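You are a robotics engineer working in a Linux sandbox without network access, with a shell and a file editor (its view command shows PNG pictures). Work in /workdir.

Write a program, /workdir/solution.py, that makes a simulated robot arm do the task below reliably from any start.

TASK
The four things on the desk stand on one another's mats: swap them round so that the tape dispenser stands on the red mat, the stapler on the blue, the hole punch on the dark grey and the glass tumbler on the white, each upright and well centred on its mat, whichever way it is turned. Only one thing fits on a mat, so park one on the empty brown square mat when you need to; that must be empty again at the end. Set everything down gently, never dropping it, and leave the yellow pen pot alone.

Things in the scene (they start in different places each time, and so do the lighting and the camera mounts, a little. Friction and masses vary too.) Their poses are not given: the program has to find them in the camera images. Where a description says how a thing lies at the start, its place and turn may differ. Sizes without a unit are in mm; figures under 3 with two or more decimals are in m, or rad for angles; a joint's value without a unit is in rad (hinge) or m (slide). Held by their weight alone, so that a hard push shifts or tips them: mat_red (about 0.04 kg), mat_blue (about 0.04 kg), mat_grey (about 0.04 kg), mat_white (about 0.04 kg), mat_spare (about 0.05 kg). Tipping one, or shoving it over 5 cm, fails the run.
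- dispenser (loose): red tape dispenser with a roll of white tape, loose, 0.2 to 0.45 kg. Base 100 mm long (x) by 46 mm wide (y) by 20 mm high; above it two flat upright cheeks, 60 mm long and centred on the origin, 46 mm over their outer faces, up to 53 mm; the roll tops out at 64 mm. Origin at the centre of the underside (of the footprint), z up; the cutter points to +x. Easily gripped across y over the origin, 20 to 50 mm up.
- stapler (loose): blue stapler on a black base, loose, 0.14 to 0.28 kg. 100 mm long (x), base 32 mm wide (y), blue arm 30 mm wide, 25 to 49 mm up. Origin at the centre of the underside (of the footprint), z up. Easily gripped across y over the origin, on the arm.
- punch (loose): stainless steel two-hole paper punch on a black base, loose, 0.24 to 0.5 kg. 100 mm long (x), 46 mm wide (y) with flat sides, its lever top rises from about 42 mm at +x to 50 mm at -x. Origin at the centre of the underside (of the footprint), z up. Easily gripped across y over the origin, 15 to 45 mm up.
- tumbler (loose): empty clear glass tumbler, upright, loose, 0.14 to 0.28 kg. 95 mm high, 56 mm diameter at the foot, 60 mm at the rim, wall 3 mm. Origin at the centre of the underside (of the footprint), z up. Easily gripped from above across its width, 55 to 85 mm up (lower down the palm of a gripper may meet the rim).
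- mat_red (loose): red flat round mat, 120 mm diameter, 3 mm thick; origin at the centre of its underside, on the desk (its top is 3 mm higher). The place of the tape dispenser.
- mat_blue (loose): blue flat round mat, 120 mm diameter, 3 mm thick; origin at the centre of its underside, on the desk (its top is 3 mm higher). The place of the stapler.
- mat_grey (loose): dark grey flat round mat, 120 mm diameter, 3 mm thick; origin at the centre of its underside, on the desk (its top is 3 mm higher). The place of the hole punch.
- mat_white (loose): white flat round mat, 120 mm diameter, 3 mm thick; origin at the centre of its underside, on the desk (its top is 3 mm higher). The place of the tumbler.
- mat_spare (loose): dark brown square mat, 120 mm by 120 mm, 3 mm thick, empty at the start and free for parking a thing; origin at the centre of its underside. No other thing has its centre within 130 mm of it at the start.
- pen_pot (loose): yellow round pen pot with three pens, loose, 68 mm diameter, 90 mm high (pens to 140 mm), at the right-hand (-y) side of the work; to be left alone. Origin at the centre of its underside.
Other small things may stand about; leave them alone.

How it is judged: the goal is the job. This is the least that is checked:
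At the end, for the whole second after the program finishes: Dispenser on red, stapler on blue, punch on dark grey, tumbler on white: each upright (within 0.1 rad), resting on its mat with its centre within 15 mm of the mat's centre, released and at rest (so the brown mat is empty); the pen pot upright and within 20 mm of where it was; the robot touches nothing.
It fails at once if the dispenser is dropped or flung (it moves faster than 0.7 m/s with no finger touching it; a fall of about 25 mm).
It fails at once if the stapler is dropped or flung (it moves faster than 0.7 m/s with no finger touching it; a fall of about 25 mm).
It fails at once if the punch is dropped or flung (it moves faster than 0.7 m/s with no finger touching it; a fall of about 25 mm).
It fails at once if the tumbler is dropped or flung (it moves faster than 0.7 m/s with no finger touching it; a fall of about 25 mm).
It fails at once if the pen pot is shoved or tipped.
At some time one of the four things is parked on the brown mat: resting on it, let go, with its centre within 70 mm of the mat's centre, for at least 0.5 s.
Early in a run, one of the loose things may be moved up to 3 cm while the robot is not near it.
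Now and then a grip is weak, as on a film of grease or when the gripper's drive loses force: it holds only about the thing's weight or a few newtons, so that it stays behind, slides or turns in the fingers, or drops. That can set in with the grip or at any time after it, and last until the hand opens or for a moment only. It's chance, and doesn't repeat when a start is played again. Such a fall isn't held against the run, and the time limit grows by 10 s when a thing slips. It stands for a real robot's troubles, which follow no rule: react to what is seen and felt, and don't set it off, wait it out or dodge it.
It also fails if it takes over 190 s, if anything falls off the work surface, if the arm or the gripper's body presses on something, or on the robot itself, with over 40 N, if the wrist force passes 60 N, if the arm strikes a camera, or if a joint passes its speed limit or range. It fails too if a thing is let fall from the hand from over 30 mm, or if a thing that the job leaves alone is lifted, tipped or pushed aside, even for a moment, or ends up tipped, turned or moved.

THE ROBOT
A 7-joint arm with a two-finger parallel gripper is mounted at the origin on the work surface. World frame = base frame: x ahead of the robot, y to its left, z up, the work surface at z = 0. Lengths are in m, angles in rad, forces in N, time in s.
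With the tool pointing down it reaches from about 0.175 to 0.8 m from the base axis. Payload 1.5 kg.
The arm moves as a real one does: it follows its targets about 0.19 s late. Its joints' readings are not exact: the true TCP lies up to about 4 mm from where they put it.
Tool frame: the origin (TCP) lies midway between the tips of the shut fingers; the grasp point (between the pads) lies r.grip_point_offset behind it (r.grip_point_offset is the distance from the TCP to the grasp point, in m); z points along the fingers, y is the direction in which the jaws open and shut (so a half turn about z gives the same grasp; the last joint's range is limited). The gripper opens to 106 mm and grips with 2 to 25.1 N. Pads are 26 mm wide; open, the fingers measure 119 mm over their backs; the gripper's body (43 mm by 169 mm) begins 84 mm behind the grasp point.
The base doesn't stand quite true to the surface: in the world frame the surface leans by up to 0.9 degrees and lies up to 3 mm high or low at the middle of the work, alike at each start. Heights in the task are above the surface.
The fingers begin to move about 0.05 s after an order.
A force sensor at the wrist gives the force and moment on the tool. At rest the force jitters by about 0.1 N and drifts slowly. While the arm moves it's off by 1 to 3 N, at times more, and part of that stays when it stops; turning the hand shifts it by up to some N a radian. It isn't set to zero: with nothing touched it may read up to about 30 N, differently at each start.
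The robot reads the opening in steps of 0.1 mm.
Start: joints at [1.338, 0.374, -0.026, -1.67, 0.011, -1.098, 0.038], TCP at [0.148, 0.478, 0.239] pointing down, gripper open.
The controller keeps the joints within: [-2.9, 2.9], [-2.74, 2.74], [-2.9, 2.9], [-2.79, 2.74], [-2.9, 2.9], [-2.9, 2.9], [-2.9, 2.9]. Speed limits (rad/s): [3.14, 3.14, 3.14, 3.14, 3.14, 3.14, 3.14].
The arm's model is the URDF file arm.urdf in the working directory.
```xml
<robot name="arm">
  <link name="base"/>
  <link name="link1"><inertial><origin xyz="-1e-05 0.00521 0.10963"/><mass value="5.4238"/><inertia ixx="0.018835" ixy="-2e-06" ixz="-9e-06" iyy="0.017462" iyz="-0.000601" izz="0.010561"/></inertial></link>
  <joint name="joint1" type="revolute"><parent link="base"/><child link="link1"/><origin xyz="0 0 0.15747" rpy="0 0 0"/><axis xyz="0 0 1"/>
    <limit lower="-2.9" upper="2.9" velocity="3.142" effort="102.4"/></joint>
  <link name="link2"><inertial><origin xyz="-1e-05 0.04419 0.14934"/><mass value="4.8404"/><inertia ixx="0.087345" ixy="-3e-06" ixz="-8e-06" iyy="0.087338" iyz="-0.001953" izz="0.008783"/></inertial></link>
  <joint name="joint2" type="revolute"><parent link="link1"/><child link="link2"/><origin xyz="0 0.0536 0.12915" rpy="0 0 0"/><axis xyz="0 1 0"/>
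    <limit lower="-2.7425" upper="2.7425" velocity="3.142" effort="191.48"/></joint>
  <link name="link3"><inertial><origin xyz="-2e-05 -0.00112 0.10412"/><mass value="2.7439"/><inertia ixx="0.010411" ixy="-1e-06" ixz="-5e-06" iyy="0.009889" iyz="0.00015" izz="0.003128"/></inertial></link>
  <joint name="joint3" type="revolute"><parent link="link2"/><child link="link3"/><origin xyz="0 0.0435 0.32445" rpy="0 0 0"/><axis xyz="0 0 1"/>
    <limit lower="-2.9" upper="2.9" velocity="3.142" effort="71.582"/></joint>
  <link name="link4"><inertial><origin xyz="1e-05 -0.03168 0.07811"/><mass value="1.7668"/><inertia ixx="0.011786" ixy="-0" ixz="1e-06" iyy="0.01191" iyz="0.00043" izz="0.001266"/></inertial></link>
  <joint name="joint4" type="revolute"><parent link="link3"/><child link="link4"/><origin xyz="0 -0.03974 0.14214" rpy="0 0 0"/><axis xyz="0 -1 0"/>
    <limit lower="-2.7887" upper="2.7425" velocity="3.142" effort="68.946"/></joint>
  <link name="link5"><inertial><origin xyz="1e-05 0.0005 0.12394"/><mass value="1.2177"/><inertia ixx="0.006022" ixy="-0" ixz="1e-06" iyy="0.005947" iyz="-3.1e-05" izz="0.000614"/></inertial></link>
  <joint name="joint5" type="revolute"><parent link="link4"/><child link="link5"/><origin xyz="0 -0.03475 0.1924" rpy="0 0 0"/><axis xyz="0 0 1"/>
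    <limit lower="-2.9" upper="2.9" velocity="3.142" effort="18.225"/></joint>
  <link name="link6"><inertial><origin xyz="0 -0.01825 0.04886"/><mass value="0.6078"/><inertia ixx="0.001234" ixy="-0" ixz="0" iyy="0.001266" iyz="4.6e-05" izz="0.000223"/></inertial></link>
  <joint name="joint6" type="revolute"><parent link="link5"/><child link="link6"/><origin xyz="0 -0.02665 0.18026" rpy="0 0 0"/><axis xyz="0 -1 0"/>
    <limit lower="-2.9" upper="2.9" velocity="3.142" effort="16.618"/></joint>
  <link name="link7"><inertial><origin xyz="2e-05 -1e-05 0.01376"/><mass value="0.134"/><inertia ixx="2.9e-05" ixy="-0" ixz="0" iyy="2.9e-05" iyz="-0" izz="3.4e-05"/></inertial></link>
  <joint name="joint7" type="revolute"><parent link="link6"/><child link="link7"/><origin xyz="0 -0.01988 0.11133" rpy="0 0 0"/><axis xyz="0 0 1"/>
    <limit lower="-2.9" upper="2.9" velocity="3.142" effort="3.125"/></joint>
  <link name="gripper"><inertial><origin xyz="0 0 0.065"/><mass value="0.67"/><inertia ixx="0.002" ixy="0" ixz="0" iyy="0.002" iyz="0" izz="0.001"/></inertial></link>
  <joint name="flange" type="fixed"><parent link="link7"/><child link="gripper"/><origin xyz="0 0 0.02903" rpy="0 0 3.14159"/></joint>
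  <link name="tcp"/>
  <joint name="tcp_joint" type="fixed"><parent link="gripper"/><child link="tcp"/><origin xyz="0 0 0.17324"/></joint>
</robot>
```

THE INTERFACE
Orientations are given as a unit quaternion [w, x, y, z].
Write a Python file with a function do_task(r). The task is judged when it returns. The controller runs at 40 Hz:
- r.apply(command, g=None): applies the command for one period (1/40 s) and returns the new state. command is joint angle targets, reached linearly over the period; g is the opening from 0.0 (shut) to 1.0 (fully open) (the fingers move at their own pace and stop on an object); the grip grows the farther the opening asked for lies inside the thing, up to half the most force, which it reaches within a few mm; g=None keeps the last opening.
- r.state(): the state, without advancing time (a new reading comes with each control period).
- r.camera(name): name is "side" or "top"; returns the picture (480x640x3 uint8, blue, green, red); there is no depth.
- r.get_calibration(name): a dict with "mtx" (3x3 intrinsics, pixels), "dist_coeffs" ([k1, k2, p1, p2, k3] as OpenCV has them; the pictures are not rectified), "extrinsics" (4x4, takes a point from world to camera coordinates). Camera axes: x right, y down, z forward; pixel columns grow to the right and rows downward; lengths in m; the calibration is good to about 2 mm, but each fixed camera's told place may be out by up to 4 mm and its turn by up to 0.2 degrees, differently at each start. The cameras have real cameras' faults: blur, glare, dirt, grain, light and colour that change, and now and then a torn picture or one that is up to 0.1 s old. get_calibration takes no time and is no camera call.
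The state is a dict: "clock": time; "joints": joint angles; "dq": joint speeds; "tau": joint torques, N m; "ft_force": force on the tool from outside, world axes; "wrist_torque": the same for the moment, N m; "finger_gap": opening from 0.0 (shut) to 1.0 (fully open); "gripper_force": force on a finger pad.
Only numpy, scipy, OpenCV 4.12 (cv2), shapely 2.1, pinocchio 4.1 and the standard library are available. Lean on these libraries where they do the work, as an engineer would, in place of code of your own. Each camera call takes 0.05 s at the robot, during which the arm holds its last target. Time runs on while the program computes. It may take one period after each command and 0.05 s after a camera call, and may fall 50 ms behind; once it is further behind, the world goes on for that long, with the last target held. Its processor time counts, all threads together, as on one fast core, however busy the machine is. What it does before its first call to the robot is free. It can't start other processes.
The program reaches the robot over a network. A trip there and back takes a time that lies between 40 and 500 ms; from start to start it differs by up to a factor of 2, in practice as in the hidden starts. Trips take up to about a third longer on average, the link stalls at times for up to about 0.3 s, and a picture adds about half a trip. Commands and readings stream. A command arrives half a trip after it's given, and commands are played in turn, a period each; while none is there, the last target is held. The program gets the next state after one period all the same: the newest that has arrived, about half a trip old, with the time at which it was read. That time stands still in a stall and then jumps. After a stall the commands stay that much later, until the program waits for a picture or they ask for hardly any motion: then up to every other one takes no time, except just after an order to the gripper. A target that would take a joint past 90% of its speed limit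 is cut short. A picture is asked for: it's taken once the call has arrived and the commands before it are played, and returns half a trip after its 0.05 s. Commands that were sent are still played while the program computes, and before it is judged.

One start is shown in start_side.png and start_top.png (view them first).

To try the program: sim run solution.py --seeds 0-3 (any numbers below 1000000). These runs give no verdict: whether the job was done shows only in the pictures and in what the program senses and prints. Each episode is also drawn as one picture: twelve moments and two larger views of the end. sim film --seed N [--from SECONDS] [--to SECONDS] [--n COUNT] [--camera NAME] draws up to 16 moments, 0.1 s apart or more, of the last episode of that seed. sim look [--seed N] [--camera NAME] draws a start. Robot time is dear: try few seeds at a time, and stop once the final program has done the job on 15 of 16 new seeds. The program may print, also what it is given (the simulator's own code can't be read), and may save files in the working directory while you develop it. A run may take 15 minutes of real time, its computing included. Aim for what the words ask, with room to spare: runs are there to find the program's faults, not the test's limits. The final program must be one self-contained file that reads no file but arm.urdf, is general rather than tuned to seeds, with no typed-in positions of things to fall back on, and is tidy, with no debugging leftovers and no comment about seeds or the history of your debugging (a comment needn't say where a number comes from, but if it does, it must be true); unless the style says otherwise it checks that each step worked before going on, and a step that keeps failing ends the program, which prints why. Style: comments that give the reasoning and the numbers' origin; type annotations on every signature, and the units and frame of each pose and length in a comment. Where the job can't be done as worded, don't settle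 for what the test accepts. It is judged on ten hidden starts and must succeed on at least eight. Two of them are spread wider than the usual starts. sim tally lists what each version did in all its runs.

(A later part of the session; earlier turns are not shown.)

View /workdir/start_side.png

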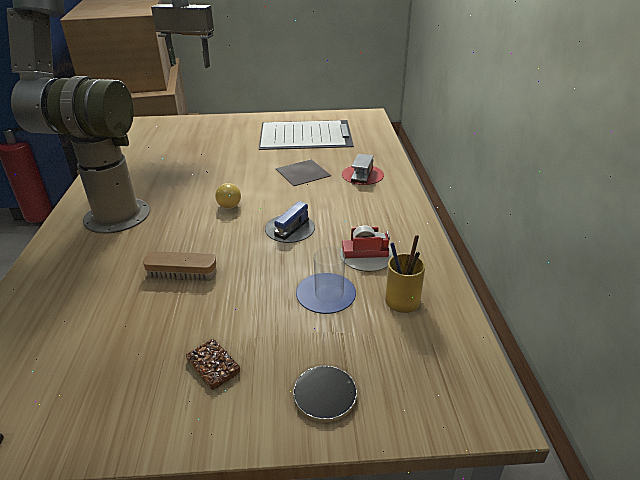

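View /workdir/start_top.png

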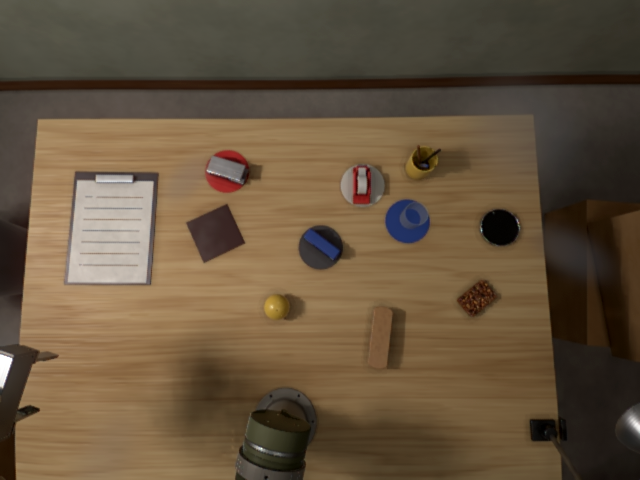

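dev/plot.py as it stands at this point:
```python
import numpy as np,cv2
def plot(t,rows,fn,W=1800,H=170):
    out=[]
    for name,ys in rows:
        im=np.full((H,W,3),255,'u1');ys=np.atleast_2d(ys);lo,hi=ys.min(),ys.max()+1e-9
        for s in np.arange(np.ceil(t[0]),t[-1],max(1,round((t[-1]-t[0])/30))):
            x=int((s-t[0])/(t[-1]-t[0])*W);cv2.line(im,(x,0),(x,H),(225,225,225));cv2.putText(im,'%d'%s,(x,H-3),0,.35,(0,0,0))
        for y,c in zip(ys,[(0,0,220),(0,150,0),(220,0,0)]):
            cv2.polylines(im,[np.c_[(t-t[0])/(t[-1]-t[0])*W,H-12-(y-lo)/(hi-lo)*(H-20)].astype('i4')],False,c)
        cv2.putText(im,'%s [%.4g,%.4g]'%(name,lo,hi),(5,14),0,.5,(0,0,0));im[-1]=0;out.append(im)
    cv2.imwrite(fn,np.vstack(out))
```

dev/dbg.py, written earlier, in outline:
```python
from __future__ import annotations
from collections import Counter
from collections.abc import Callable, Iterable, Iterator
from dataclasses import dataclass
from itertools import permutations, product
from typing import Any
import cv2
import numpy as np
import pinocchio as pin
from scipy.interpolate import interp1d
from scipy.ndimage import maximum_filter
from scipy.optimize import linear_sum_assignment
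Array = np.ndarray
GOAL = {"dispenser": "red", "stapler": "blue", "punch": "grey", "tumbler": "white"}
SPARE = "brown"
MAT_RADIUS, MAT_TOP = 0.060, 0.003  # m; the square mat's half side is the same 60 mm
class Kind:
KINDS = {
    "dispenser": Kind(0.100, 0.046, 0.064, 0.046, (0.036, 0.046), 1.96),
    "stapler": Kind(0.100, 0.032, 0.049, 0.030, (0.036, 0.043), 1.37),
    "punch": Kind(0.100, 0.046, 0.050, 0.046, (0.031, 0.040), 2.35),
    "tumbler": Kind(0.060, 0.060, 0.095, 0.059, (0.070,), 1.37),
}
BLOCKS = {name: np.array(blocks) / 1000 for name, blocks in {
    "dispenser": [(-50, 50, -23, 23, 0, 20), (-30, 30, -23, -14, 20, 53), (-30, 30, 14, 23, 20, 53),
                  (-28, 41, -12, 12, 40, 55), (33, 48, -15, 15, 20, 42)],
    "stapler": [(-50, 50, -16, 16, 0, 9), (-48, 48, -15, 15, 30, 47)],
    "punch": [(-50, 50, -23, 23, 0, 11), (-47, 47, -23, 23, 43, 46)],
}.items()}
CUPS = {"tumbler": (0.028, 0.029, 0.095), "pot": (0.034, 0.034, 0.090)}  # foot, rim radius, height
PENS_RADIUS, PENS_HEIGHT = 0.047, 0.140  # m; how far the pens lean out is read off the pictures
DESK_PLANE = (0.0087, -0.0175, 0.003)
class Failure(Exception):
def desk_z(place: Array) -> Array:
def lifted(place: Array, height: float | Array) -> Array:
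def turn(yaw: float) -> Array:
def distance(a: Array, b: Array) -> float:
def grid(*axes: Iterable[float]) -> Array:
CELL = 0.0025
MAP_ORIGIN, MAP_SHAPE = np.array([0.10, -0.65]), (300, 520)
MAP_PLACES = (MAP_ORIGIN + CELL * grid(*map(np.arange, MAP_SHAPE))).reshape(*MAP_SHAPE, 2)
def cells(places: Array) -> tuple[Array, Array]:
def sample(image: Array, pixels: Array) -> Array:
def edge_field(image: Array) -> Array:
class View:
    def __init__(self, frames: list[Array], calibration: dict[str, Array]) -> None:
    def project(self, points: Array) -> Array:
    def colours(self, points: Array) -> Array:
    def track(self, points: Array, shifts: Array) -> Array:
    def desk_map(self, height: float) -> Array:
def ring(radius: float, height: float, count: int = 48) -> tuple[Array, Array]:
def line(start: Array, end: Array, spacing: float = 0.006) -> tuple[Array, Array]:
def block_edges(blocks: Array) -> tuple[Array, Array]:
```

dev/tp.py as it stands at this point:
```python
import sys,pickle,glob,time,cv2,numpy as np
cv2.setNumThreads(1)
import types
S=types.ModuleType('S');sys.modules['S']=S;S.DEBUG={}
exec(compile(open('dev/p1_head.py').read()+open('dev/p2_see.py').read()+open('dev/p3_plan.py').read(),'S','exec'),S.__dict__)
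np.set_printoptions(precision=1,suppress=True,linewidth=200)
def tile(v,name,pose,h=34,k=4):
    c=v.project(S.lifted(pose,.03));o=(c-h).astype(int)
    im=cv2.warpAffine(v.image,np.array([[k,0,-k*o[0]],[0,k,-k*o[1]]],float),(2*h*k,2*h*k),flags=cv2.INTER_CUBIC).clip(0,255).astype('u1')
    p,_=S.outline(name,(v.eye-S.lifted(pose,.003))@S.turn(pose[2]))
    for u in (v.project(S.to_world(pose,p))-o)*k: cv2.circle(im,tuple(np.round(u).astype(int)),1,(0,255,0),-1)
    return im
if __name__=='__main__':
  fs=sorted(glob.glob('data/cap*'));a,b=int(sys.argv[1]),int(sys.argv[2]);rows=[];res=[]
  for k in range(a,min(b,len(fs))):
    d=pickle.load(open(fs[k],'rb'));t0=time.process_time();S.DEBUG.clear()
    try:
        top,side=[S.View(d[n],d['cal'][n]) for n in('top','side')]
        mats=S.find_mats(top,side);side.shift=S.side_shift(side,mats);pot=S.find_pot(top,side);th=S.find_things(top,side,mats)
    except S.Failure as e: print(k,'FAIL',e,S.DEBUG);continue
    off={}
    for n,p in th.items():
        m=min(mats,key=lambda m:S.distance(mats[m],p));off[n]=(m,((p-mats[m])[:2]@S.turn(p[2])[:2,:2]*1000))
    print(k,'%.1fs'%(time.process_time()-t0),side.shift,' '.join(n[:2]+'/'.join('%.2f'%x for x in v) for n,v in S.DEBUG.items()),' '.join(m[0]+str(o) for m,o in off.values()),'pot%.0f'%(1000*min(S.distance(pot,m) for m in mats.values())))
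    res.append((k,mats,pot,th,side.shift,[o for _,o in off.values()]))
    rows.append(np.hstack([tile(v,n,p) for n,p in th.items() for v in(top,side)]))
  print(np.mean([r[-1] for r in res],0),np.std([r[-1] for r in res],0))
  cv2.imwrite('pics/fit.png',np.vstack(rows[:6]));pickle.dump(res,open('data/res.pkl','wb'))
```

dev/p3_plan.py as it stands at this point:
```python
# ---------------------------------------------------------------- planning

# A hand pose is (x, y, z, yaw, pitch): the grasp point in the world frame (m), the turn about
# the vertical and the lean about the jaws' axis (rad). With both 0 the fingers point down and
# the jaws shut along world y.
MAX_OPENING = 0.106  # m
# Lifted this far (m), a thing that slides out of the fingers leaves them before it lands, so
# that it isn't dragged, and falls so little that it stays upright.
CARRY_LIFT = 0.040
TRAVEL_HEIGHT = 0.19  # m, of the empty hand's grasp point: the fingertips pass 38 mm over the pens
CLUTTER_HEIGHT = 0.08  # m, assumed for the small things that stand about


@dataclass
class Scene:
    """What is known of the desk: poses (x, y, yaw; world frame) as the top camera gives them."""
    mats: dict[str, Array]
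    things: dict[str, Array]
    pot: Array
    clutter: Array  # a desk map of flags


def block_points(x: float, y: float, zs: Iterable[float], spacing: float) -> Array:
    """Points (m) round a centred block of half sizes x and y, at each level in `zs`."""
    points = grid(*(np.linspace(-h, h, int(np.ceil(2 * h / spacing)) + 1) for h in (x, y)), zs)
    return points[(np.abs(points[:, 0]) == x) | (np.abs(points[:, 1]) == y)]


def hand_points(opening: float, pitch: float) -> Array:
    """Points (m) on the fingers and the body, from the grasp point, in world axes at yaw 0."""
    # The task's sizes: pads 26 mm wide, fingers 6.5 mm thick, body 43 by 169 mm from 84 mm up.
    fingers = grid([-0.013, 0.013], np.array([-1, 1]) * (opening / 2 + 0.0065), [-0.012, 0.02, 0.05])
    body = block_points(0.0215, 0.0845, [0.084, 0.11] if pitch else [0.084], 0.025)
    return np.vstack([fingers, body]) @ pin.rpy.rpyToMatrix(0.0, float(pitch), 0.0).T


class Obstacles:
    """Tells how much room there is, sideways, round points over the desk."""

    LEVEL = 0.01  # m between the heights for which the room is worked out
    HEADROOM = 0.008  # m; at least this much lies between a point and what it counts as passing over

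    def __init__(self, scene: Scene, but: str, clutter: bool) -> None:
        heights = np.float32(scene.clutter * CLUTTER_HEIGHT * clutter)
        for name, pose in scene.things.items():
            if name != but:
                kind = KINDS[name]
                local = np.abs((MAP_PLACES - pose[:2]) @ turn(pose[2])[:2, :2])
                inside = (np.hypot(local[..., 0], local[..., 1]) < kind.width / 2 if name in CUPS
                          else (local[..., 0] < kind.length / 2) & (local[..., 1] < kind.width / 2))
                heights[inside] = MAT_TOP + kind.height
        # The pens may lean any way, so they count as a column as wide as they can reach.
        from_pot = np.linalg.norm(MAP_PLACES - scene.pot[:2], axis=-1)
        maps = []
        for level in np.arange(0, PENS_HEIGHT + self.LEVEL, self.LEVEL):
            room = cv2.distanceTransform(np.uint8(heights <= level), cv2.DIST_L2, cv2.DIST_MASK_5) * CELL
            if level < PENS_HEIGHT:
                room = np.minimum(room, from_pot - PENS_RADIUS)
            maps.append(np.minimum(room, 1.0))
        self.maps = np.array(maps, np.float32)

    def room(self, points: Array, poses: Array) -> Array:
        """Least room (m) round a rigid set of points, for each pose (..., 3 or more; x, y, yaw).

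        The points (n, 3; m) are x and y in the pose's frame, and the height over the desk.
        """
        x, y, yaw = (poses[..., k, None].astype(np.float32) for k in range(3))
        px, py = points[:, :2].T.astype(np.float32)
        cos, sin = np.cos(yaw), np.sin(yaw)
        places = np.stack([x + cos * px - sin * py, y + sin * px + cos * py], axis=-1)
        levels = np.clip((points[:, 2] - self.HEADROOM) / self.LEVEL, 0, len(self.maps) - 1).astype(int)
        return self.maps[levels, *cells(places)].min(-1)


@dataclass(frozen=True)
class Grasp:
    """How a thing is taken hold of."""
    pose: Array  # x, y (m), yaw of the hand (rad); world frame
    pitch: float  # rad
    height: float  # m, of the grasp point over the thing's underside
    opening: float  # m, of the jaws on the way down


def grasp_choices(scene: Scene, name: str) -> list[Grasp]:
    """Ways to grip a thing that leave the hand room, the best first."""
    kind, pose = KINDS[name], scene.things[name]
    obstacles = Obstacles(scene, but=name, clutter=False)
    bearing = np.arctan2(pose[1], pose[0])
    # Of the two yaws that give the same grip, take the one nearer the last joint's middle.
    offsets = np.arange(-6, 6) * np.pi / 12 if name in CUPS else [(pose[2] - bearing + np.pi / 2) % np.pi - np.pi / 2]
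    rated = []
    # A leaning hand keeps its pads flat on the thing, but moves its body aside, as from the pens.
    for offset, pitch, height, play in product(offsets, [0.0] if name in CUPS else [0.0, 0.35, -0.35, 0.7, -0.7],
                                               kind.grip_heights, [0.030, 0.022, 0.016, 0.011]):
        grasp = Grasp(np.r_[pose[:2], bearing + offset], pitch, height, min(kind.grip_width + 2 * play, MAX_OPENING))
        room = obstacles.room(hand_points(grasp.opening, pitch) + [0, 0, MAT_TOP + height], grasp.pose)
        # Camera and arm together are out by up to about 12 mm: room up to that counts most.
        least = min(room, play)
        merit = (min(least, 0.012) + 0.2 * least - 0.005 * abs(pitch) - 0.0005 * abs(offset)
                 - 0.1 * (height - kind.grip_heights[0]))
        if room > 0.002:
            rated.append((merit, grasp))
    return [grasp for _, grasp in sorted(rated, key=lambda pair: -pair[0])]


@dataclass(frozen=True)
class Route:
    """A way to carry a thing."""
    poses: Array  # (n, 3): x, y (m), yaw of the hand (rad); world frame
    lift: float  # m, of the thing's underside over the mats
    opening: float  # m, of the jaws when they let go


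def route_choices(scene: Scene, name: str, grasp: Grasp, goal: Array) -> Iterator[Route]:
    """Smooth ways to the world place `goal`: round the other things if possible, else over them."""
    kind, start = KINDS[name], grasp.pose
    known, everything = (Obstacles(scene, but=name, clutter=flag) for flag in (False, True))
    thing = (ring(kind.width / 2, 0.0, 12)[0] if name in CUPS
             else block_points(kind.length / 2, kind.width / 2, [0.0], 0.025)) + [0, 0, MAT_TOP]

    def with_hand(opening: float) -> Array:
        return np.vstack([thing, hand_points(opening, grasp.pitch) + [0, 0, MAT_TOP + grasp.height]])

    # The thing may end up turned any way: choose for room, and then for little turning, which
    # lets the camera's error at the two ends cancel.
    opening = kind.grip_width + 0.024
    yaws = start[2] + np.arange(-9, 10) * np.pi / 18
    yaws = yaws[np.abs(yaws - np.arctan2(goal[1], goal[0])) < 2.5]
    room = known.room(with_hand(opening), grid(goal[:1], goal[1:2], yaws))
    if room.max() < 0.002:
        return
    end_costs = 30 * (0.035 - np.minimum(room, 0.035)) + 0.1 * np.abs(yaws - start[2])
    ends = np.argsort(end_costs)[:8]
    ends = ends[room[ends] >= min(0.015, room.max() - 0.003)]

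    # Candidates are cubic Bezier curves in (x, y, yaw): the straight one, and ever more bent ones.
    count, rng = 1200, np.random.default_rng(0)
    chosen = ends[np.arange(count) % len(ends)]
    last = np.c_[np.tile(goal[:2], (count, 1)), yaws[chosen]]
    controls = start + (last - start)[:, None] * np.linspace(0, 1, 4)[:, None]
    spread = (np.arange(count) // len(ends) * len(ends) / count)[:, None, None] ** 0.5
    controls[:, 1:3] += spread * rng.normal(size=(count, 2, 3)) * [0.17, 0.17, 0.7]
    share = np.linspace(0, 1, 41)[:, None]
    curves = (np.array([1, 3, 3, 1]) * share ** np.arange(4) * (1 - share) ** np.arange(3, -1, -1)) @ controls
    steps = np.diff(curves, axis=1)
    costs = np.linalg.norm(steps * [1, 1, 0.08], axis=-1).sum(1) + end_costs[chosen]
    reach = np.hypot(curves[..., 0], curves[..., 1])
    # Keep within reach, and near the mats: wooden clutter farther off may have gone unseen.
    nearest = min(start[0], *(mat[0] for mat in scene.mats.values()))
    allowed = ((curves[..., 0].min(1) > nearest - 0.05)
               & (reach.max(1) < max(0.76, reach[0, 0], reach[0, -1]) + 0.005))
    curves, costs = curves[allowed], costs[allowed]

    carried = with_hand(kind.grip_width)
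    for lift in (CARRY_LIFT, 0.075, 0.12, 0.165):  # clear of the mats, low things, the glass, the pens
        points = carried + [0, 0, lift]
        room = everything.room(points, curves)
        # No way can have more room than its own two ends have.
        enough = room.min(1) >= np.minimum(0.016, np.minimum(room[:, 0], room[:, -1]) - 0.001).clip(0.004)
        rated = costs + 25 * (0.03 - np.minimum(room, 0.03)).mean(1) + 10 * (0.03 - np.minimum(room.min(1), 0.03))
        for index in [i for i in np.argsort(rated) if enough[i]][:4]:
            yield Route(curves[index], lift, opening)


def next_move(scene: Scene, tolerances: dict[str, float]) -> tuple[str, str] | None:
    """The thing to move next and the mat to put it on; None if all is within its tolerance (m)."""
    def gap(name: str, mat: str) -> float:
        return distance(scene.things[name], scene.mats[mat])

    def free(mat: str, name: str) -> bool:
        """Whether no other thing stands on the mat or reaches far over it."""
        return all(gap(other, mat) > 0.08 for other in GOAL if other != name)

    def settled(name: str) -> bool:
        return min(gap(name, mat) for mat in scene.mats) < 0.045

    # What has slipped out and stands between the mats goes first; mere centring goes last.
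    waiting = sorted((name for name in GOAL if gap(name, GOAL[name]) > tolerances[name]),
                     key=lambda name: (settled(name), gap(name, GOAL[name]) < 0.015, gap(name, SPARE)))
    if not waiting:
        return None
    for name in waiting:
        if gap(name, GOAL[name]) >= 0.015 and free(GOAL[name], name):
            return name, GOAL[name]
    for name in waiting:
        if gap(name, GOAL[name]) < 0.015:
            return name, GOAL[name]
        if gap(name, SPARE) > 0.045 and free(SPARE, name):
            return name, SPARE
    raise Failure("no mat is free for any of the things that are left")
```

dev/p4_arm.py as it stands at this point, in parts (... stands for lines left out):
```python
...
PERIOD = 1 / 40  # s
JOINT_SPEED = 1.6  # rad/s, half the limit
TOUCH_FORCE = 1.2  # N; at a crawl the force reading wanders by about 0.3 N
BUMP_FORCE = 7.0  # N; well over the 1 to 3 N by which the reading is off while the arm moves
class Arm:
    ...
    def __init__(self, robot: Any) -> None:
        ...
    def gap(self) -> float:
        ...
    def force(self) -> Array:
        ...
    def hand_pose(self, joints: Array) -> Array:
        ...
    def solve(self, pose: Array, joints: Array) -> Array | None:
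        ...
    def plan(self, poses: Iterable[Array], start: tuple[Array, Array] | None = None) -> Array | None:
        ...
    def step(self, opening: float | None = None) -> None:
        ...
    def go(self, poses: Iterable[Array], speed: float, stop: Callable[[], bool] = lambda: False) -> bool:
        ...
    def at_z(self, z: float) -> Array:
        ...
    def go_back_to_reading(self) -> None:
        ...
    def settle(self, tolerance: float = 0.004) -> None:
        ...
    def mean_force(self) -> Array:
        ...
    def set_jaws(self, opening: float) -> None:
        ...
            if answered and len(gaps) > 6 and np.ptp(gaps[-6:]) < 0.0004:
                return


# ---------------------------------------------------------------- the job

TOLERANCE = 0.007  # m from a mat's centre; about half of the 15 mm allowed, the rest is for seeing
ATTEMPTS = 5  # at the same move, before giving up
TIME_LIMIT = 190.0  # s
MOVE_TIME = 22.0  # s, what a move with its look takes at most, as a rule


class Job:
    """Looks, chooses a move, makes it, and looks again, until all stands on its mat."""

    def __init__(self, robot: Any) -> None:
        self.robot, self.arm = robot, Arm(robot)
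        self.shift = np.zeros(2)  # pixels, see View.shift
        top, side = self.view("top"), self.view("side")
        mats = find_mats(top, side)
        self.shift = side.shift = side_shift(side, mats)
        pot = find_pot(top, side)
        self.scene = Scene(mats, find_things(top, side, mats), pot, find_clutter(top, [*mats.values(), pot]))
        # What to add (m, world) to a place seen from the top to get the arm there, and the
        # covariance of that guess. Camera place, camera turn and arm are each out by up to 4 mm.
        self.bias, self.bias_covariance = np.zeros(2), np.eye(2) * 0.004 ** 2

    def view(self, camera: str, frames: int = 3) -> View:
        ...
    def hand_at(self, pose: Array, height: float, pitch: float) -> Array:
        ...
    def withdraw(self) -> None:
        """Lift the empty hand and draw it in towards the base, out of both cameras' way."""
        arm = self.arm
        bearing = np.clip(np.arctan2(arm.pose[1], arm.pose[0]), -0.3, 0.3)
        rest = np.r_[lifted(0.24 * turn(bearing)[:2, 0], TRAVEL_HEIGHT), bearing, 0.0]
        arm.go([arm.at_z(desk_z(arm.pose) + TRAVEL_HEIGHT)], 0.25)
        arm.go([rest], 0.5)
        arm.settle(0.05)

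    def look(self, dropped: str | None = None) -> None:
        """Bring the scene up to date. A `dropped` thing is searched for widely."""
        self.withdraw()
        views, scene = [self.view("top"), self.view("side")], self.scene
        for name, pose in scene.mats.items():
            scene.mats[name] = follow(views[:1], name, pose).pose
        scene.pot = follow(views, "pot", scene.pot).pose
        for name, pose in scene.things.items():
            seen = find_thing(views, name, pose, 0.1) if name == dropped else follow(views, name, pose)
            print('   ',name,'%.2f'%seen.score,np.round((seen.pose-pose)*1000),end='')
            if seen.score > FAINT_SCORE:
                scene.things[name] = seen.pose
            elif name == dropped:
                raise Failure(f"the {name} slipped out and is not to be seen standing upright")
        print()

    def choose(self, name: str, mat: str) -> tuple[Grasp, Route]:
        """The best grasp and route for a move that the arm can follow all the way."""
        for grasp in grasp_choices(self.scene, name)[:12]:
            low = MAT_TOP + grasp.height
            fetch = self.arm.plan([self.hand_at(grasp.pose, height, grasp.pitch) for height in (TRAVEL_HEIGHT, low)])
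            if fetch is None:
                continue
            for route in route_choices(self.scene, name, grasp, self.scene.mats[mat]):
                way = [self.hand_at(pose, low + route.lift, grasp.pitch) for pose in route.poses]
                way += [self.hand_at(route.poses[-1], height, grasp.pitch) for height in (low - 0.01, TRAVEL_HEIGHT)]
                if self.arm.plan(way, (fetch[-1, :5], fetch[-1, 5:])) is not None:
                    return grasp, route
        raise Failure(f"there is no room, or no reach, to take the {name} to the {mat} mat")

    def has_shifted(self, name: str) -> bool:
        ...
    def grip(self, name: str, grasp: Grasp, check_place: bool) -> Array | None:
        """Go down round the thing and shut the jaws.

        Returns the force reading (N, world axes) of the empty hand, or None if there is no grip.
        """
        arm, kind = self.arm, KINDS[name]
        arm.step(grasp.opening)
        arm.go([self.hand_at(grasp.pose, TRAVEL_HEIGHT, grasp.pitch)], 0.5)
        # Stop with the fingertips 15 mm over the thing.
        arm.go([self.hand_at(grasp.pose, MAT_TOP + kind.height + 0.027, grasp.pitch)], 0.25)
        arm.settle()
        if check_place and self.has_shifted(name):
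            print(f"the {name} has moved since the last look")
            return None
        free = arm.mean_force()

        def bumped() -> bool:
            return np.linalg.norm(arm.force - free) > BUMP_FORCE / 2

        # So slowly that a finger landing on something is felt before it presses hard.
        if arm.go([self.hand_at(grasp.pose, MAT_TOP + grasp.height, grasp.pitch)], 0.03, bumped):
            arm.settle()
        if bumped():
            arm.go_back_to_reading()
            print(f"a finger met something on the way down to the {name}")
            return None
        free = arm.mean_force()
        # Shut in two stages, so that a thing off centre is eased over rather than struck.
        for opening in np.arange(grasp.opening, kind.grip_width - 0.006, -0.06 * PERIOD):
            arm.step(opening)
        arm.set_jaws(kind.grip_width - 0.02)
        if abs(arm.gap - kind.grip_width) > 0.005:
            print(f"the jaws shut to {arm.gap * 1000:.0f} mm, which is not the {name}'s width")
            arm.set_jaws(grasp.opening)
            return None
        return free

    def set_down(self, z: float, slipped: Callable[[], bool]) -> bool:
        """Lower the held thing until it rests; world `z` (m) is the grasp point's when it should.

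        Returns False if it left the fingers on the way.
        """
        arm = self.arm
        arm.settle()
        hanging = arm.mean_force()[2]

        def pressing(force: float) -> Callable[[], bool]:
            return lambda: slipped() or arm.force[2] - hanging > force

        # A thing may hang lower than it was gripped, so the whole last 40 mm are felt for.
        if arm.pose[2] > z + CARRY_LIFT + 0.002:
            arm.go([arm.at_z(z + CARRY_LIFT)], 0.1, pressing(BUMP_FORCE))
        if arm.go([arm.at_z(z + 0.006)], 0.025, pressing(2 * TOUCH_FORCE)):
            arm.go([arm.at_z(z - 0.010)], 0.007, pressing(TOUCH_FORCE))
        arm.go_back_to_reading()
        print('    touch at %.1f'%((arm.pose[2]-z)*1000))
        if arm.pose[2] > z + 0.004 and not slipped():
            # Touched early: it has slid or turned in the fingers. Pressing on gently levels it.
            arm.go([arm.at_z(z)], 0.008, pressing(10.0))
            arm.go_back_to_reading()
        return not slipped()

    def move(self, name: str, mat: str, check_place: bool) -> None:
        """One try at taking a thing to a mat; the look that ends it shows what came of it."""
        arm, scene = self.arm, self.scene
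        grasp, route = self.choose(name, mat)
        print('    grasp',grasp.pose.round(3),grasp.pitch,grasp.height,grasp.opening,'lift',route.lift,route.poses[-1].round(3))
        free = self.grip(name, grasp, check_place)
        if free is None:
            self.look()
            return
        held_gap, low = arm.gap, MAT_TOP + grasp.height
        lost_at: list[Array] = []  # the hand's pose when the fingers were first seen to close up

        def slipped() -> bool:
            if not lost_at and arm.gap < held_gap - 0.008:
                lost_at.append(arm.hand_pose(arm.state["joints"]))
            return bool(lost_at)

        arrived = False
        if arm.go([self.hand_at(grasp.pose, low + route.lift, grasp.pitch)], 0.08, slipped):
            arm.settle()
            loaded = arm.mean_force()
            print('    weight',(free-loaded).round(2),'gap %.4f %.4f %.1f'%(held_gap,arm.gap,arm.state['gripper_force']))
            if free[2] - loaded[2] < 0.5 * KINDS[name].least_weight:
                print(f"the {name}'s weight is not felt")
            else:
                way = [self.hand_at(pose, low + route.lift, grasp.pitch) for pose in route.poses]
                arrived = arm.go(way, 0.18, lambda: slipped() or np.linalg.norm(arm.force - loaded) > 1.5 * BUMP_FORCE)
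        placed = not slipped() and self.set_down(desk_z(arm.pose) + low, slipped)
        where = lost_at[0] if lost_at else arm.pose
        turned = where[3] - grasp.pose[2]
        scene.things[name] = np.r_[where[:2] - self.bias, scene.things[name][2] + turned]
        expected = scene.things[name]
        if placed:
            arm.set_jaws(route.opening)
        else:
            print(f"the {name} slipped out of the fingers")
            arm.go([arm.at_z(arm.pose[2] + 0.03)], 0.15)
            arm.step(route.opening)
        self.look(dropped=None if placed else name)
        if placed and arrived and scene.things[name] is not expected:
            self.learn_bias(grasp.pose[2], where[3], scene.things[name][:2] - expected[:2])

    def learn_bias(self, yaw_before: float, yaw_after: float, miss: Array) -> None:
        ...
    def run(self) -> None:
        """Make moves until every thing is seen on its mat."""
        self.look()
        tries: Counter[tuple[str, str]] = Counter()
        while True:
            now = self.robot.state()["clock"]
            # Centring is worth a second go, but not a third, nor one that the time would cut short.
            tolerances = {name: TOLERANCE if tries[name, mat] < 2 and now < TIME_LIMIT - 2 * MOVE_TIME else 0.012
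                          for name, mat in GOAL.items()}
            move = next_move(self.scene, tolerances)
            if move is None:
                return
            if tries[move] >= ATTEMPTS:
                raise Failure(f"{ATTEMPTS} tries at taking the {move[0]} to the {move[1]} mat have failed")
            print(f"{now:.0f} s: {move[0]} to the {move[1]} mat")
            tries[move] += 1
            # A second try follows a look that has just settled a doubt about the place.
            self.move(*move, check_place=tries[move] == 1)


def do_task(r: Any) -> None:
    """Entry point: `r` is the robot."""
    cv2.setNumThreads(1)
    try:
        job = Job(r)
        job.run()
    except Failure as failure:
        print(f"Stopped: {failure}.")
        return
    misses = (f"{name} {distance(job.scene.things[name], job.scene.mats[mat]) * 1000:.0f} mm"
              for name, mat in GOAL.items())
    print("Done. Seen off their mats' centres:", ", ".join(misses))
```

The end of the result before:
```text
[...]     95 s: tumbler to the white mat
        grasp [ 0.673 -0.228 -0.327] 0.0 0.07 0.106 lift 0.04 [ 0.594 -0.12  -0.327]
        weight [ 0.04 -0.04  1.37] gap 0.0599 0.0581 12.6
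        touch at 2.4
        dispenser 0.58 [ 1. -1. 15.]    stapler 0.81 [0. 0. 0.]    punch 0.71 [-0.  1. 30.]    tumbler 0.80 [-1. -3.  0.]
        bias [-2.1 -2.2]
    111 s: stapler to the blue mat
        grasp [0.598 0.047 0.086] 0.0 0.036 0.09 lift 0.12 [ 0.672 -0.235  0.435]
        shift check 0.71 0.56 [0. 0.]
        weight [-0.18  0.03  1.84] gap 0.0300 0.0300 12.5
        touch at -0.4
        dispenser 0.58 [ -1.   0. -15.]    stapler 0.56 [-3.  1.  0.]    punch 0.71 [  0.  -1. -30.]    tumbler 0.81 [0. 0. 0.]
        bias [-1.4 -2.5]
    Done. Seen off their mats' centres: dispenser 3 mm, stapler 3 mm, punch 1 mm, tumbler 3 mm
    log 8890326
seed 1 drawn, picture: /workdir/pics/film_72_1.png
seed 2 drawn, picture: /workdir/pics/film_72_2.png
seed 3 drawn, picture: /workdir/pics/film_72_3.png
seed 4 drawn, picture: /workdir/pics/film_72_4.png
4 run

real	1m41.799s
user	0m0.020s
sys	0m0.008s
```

```bash
cd /workdir; cat > dev/pl.py <<'E'
import sys,pickle
from plot import *
rows=[]
ims=[]
for spec in sys.argv[1:]:
    tag,t0,t1=spec.split(':');a=pickle.load(open(f'data/run_{tag}.pkl','rb'))['log'];a=a[(a[:,0]>float(t0))&(a[:,0]<float(t1))]
    plot(a[:,0],[('z',np.minimum(a[:,[3,8]].T,.13)),('F',(a[:,11:14]-a[0,11:14]).T),('M',(a[:,14:17]-a[0,14:17]).T),('gap',a[:,17]),('grip',a[:,18])],'/tmp/p.png',W=900,H=130);ims.append(cv2.imread('/tmp/p.png'))
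if len(ims)%2: ims.append(ims[0]*0)
cv2.imwrite('pics/p.png',np.vstack([np.hstack(ims[i:i+2]) for i in range(0,len(ims),2)]))
E
python3 dev/pl.py 8890326:25:36 8890326:96:110 8869247:26:42 8869247:44:64
```

View /workdir/pics/p.png

```bash
cd /workdir; sim film --seed 2 --from 45 --to 61 --n 12
```

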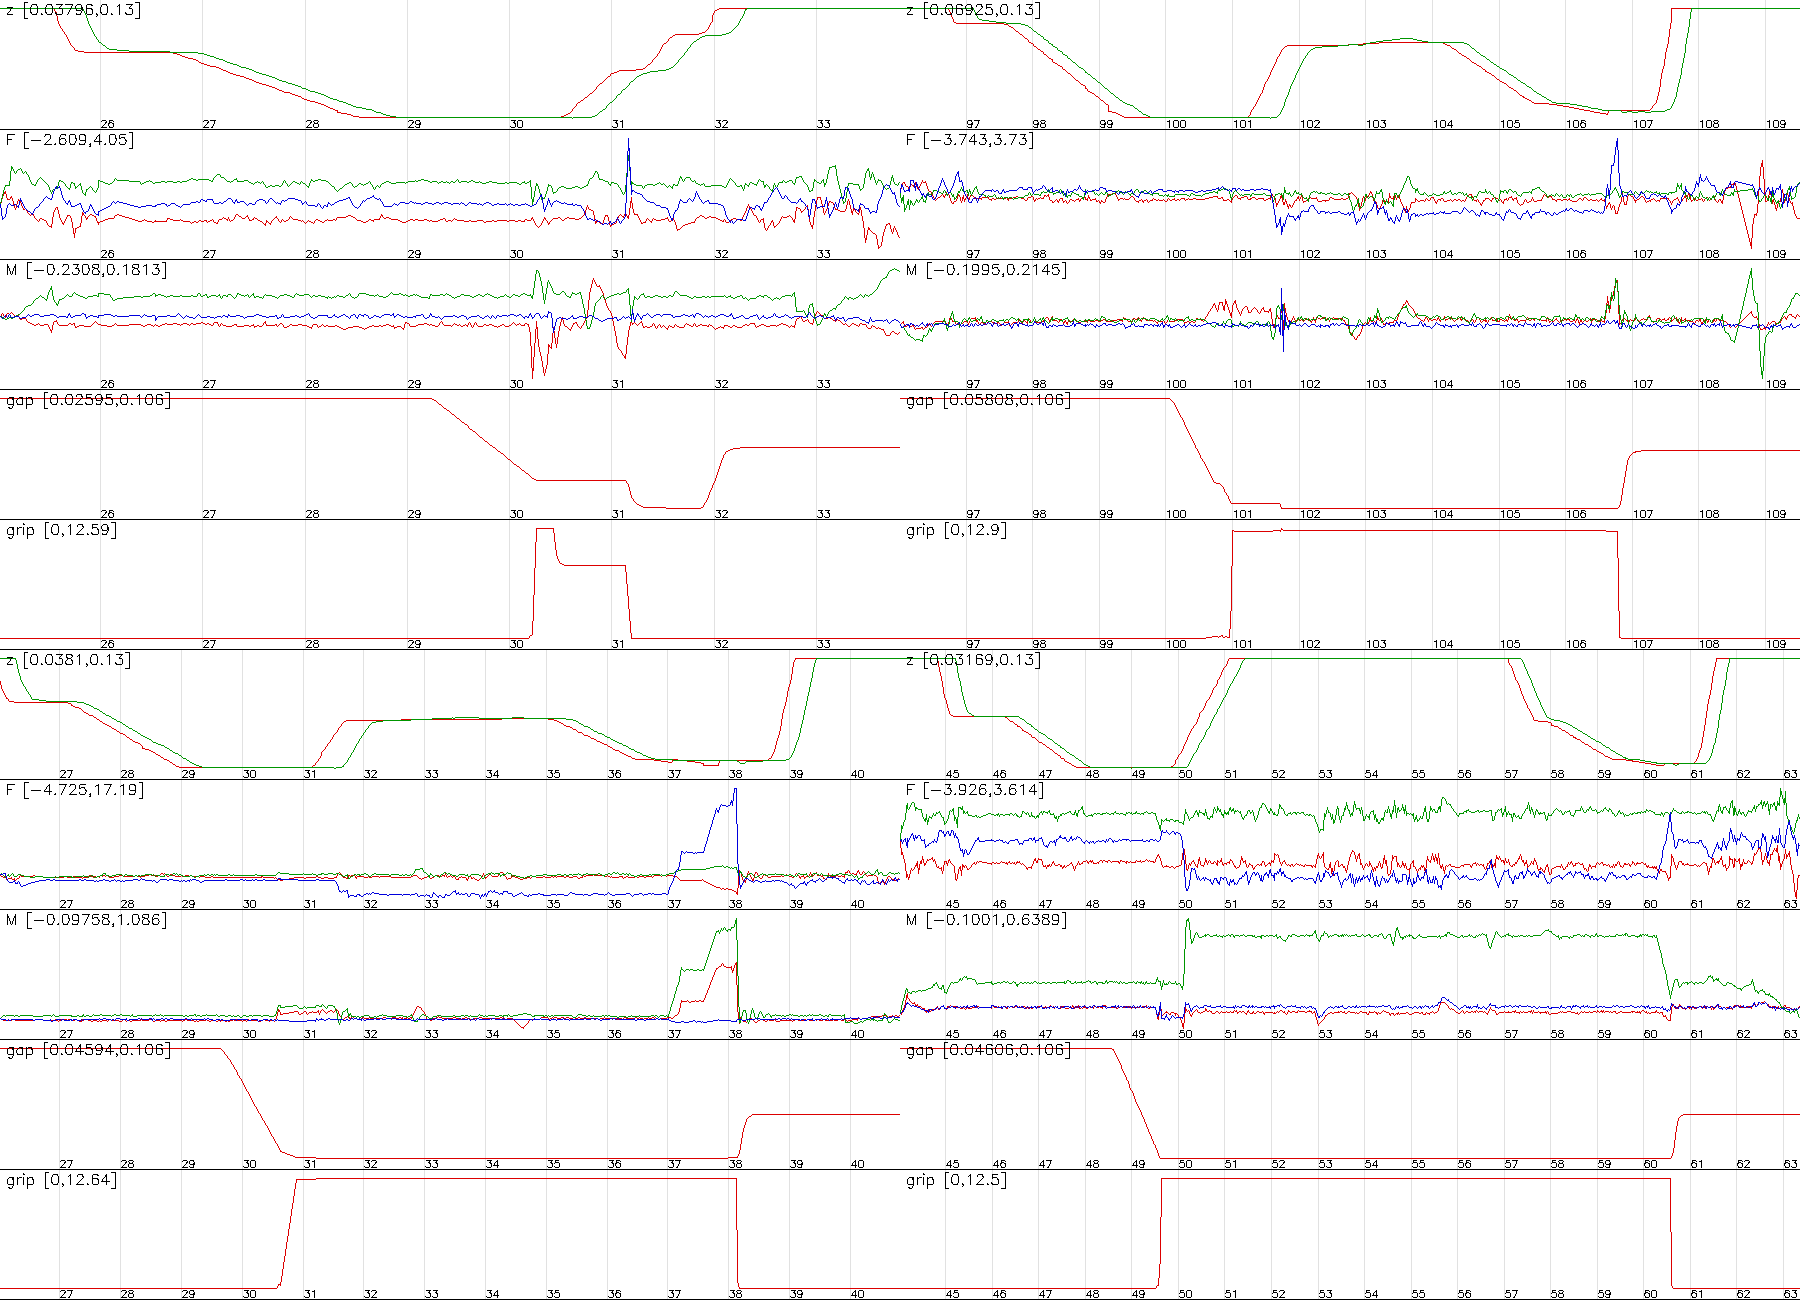

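```text
picture: /workdir/pics/part_0_2.png
```

View /workdir/pics/part_0_2.png

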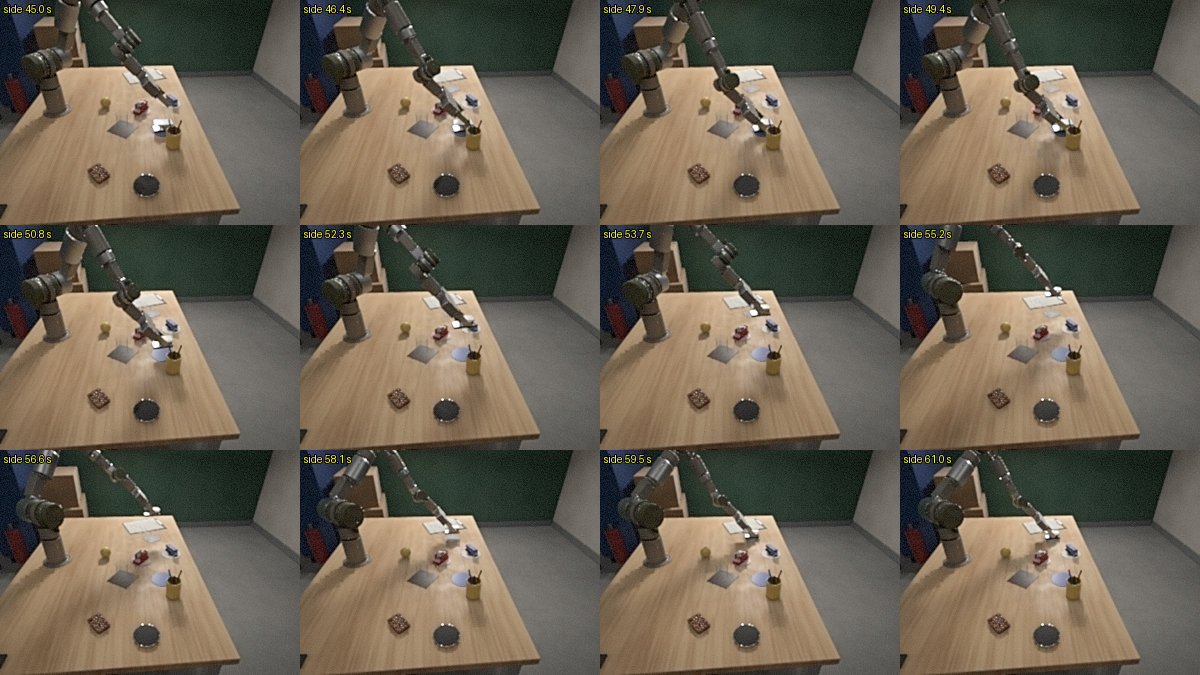

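```bash
cd /workdir; python3 - <<'E'
s=open('dev/p3_plan.py').read()
s=s.replace('''    return np.vstack([fingers, body]) @''','''    # The wrist, about 80 mm across in the pictures, can only come low enough to matter if it leans.
    wrist = block_points(0.04, 0.04, [0.16, 0.2] if pitch else [], 0.04)
    return np.vstack([fingers, body, wrist]) @''')
s=s.replace('''    for offset, pitch, height, play in product(offsets, [0.0] if name in CUPS else [0.0, 0.35, -0.35, 0.7, -0.7],
                                               kind.grip_heights, [0.030, 0.022, 0.016, 0.011]):
        grasp = Grasp(np.r_[pose[:2], bearing + offset], pitch, height, min(kind.grip_width + 2 * play, MAX_OPENING))
        room = obstacles.room(hand_points(grasp.opening, pitch) + [0, 0, MAT_TOP + height], grasp.pose)
        # Camera and arm together are out by up to about 12 mm: room up to that counts most.
        least = min(room, play)
        merit = (min(least, 0.012) + 0.2 * least - 0.005 * abs(pitch) - 0.0005 * abs(offset)
                 - 0.1 * (height - kind.grip_heights[0]))
        if room > 0.002:
            rated.append((merit, grasp))
    return [grasp for _, grasp in sorted(rated, key=lambda pair: -pair[0])]
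''','''    pitches = [0.0] if name in CUPS else [0.0, 0.3, -0.3, 0.5, -0.5, 0.7, -0.7, 0.9, -0.9]
    for offset, pitch, height, play in product(offsets, pitches, kind.grip_heights, [0.030, 0.022, 0.016, 0.011]):
        grasp = Grasp(np.r_[pose[:2], bearing + offset], pitch, height, min(kind.grip_width + 2 * play, MAX_OPENING))
        room = obstacles.room(hand_points(grasp.opening, pitch) + [0, 0, MAT_TOP + height], grasp.pose)
        # Camera and arm together are out by up to about 12 mm: room up to that counts most.
        least = min(room, play)
        merit = (min(least, 0.012) + 0.1 * least - 0.005 * abs(pitch) - 0.0005 * abs(offset)
                 - 0.1 * (height - kind.grip_heights[0]))
        if room > 0.002:
            rated.append((merit, grasp))
    best: dict[tuple[float, float], Grasp] = {}
    for _, grasp in sorted(rated, key=lambda pair: -pair[0]):
        best.setdefault((grasp.pose[2], grasp.pitch), grasp)
    return list(best.values())
''').replace('"""Ways to grip a thing that leave the hand room, the best first."""','"""Ways to grip a thing that leave the hand room, one for each turn and lean, the best first."""')
s=s.replace("for index in [i for i in np.argsort(rated) if enough[i]][:4]:","for index in [i for i in np.argsort(rated) if enough[i]][:8]:")
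a=s.index('def next_move')
s=s[:a]+'''def useful_moves(scene: Scene, waiting: list[str]) -> list[tuple[str, str]]:
    """The moves (thing, mat) that get on with the things in `waiting`, the most pressing first."""
    def gap(name: str, mat: str) -> float:
        return distance(scene.things[name], scene.mats[mat])

    def free(mat: str, name: str) -> bool:
        """Whether no other thing stands on the mat or reaches far over it."""
        return all(gap(other, mat) > 0.08 for other in GOAL if other != name)

    def on_a_mat(name: str) -> bool:
        return min(gap(name, mat) for mat in scene.mats) < 0.045

    # What has slipped out and stands between the mats goes first, then what is near the spare mat.
    waiting = sorted(waiting, key=lambda name: (on_a_mat(name), gap(name, SPARE)))
    away = [name for name in waiting if gap(name, GOAL[name]) > 0.045]
    home = [(name, GOAL[name]) for name in away if free(GOAL[name], name)]
    park = [(name, SPARE) for name in away if gap(name, SPARE) > 0.045 and free(SPARE, name)]
    centre = [(name, GOAL[name]) for name in waiting if name not in away]
    return home + park + centre


'''
open('dev/p3_plan.py','w').write(s)

s=open('dev/p4_arm.py').read()
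s=s.replace('''        for name, pose in scene.mats.items():
            scene.mats[name] = follow(views[:1], name, pose).pose
        scene.pot = follow(views, "pot", scene.pot).pose
        for name, pose in scene.things.items():
            seen = find_thing(views, name, pose, 0.1) if name == dropped else follow(views, name, pose)
            print('   ',name,'%.2f'%seen.score,np.round((seen.pose-pose)*1000),end='')
            if seen.score > FAINT_SCORE:
                scene.things[name] = seen.pose
            elif name == dropped:
                raise Failure(f"the {name} slipped out and is not to be seen standing upright")
        print()
''','''        self.last_side = views[1]
        scene.pot = follow(views, "pot", scene.pot).pose
        for poses in (scene.mats, scene.things):
            for name, pose in poses.items():
                seen = find_thing(views, name, pose, 0.1) if name == dropped else follow(views, name, pose)
                if distance(seen.pose,pose)>.0025 or seen.score<.42: print('   ',name,'%.2f'%seen.score,np.round((seen.pose-pose)*1000))
                # Glare can hide the glass or the white mat; then it stays where it was last known.
                if seen.score > FAINT_SCORE:
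                    poses[name] = seen.pose
                elif name == dropped:
                    raise Failure(f"the {name} slipped out and is not to be seen standing upright")
''')
a=s.index('    def choose(');b=s.index('    def grip(')
s=s[:a]+'''    def plan_move(self, name: str, mat: str) -> Iterator[Move]:
        """For each good grasp, the best route to the mat that the arm can follow all the way."""
        for grasp in grasp_choices(self.scene, name)[:4]:
            low = MAT_TOP + grasp.height
            fetch = self.arm.plan([self.hand_at(grasp.pose, height, grasp.pitch) for height in (TRAVEL_HEIGHT, low)])
            if fetch is None:
                continue
            for route in route_choices(self.scene, name, grasp, self.scene.mats[mat]):
                way = [self.hand_at(pose, low + route.lift, grasp.pitch) for pose in route.poses]
                way += [self.hand_at(route.poses[-1], height, grasp.pitch) for height in (low - 0.01, TRAVEL_HEIGHT)]
                if self.arm.plan([*way, rest_pose(way[-1])], (fetch[-1, :5], fetch[-1, 5:])) is not None:
                    yield Move(name, mat, grasp, route)
                    break

    def choose(self, waiting: list[str]) -> Move:
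        """The most pressing move that can be made, carried as low as it can be."""
        for name, mat in useful_moves(self.scene, waiting):
            moves = []
            for move in self.plan_move(name, mat):
                moves.append(move)
                if move.route.lift <= LIFTS[1]:
                    break
            if moves:
                return min(moves, key=lambda move: move.route.lift)
        raise Failure(f"there is no free mat, no room or no reach to move any of: {', '.join(waiting)}")

    def has_shifted(self, name: str) -> bool:
        """Whether the side camera, which sees under the hand, shows the thing's outline elsewhere now."""
        shifts = grid(*[np.arange(-0.036, 0.037, 0.002)] * 2)
        before, now = (edge_strengths(view, name, self.scene.things[name], shifts).mean(1)
                       for view in (self.last_side, self.view("side", frames=1)))
        apart = np.hypot(*shifts.T)
        there, elsewhere = apart < 0.005, now.argmax()
        print('    shift check %.2f %.2f | %.2f %.2f'%(before[there].max(),now[there].max(),before[elsewhere],now[elsewhere]),shifts[elsewhere].round(3))
        return (apart[elsewhere] > 0.008 and now[elsewhere] > 1.2 * before[elsewhere]
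                and now[there].max() < 0.8 * before[there].max())

'''+s[b:]
s=s.replace('''        # Stop with the fingertips 15 mm over the thing.
        arm.go([self.hand_at(grasp.pose, MAT_TOP + kind.height + 0.027, grasp.pitch)], 0.25)
        arm.settle()
        if check_place and self.has_shifted(name):
            print(f"the {name} has moved since the last look")
            return None
''','''        # First with the fingertips 50 mm over the thing, out of the side camera's way; then 12 mm.
        arm.go([self.hand_at(grasp.pose, MAT_TOP + kind.height + 0.062, grasp.pitch)], 0.25)
        arm.settle(0.02)
        if check_place and self.has_shifted(name):
            print(f"the {name} has moved since the last look")
            return None
        arm.go([self.hand_at(grasp.pose, MAT_TOP + kind.height + 0.024, grasp.pitch)], 0.2)
        arm.settle()
''')
s=s.replace('''        bearing = np.clip(np.arctan2(arm.pose[1], arm.pose[0]), -0.3, 0.3)
        rest = np.r_[lifted(0.24 * turn(bearing)[:2, 0], TRAVEL_HEIGHT), bearing, 0.0]
''','').replace("arm.go([rest], 0.5)","arm.go([rest_pose(arm.pose)], 0.5)")
s=s.replace('''class Job:''','''@dataclass(frozen=True)
class Move:
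    """The plan for taking one thing to one mat."""
    name: str
    mat: str
    grasp: Grasp
    route: Route


def rest_pose(pose: Array) -> Array:
    """The hand pose near `pose` that is drawn in so far that both cameras see all the mats."""
    bearing = np.clip(np.arctan2(pose[1], pose[0]), -0.3, 0.3)
    return np.r_[lifted(0.24 * turn(bearing)[:2, 0], TRAVEL_HEIGHT), bearing, 0.0]


class Job:''')
s=s.replace("pressing(10.0)","pressing(BUMP_FORCE)").replace("arm.go(way, 0.18,","arm.go(way, 0.15,")
s=s.replace('''    def move(self, name: str, mat: str, check_place: bool) -> None:''','''    def make(self, move: Move, check_place: bool) -> None:''').replace('''        arm, scene = self.arm, self.scene
        grasp, route = self.choose(name, mat)
''','''        arm, scene, name, grasp, route = self.arm, self.scene, move.name, move.grasp, move.route
''')
a=s.index('            tolerances = {');b=s.index('def do_task')
s=s[:a]+'''            fussy = now < TIME_LIMIT - 2 * MOVE_TIME
            waiting = [name for name, mat in GOAL.items() if self.miss(name)
                       > (TOLERANCE if fussy and tries[name, mat] < 2 else LAST_TOLERANCE)]
            if not waiting:
                return
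            move = self.choose(waiting)
            if tries[move.name, move.mat] >= ATTEMPTS:
                raise Failure(f"{ATTEMPTS} tries at taking the {move.name} to the {move.mat} mat have failed")
            print(f"{now:.0f} s: {move.name} to the {move.mat} mat")
            tries[move.name, move.mat] += 1
            # A second try follows a look that has just settled any doubt about the place.
            self.make(move, check_place=tries[move.name, move.mat] == 1)

    def miss(self, name: str) -> float:
        """How far (m) a thing is from the centre of its own mat."""
        return distance(self.scene.things[name], self.scene.mats[GOAL[name]])


'''+s[b:]
s=s.replace('''    misses = (f"{name} {distance(job.scene.things[name], job.scene.mats[mat]) * 1000:.0f} mm"
              for name, mat in GOAL.items())
    print("Done. Seen off their mats' centres:", ", ".join(misses))''','''    print("Done. Off their mats' centres:", ", ".join(f"{name} {job.miss(name) * 1000:.0f} mm" for name in GOAL))''')
s=s.replace("ATTEMPTS = 5","LAST_TOLERANCE = 0.011  # m, once centring has been tried again or time is short\nATTEMPTS = 5")
s=s.replace("        pot = find_pot(top, side)\n","        self.last_side = side\n        pot = find_pot(top, side)\n")
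open('dev/p4_arm.py','w').write(s)
s=open('dev/p3_plan.py').read()
s=s.replace("    for lift in (CARRY_LIFT, 0.075, 0.12, 0.165):  # clear of the mats, low things, the glass, the pens","    for lift in LIFTS:").replace("TRAVEL_HEIGHT = ","LIFTS = (CARRY_LIFT, 0.075, 0.12, 0.165)  # m: clear of the mats, the low things, the glass, the pens\nTRAVEL_HEIGHT = ")
open('dev/p3_plan.py','w').write(s)
E
sh dev/mk.sh
cat > dev/tplan.py <<'E'
import sys,glob,pickle,time,numpy as np,cv2
sys.path.insert(0,'dev');import dbg as S
from multiprocessing import Pool
cv2.setNumThreads(1)
fs=sorted(glob.glob('data/cap*'))
class R:
    grip_point_offset=.0115
    def __init__(s,d): s.d=d;s.i=0;s.q=np.array([1.338,0.374,-0.026,-1.677,0.011,-1.098,0.038])
    def state(s): return dict(joints=s.q,clock=0,ft_force=np.zeros(3),wrist_torque=np.zeros(3),finger_gap=1,gripper_force=0)
    def apply(s,q,g): s.q=q;return s.state()
    def camera(s,n): s.i+=1;return s.d[n][s.i%3]
    def get_calibration(s,n): return s.d['cal'][n]
def one(a):
    k,jit=a;J=S.Job(R(pickle.load(open(fs[k],'rb'))));J.withdraw();sc=J.scene;o=[];tm=0
    if jit:
        rng=np.random.default_rng(k+jit*100)
        n=min(sc.things,key=lambda n:S.distance(sc.things[n],sc.pot)) if jit==1 else rng.choice(list(S.GOAL))
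        v=(sc.pot-sc.things[n])[:2] if jit==1 else rng.normal(size=2);sc.things[n][:2]+=.03*v/np.linalg.norm(v)
    while (w:=[n for n in S.GOAL if J.miss(n)>.007]) and len(o)<10:
        t0=time.process_time()
        try:m=J.choose(w)
        except S.Failure as e: o.append('FAIL');break
        tm=max(tm,time.process_time()-t0);g,r=m.grasp,m.route
        room=S.Obstacles(sc,m.name,False).room(S.hand_points(g.opening,g.pitch)+[0,0,.003+g.height],g.pose)
        o.append('%s%s%s%s'%(m.name[0],'^%d'%(r.lift*1000) if r.lift>.04 else '','/%.1f'%g.pitch if g.pitch else '','(room%d)'%(room*1000) if room<.012 else ''))
        sc.things[m.name]=np.r_[r.poses[-1,:2],sc.things[m.name][2]+r.poses[-1,2]-g.pose[2]]
    S.SNAP.clear();S.LOG.clear()
    return '%d.%d %.2fs '%(k,jit,tm)+' '.join(o)
if __name__=='__main__':
    for r in Pool(4).map(one,[(k,j) for j in map(int,sys.argv[1:]) for k in range(len(fs))]):
        if any(x in r for x in('/','^1','FAIL','room')):print(r)
E
OMP_NUM_THREADS=1 python3 dev/tplan.py 0 1
```

```text
3.0 0.31s t d p^75/-0.5 s t
19.0 0.25s s/-0.3 p d t s
20.0 0.15s s FAIL
29.0 0.20s s p^75 d/0.5 t s
58.0 0.19s d t s/-0.3 p^75 d
3.1 0.98s t d p^165/-0.7(room7) s t
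7.1 0.19s d p/-0.3 d s t s
9.1 1.37s d t d s p^165 s
11.1 0.25s s/0.7 t s^75 p d p
19.1 0.18s t s/-0.5 p d t
20.1 0.15s s FAIL
22.1 0.23s d p/-0.3 d t s t
25.1 1.23s t s/0.7(room2) p d t
29.1 0.20s s p^75 d/0.9 t s
35.1 1.28s t s p d^165 t
40.1 0.19s t d t p s/-0.3 p
54.1 1.21s d p d t s^165 t
58.1 0.32s d t s^75/-0.5(room3) p^75 d
```

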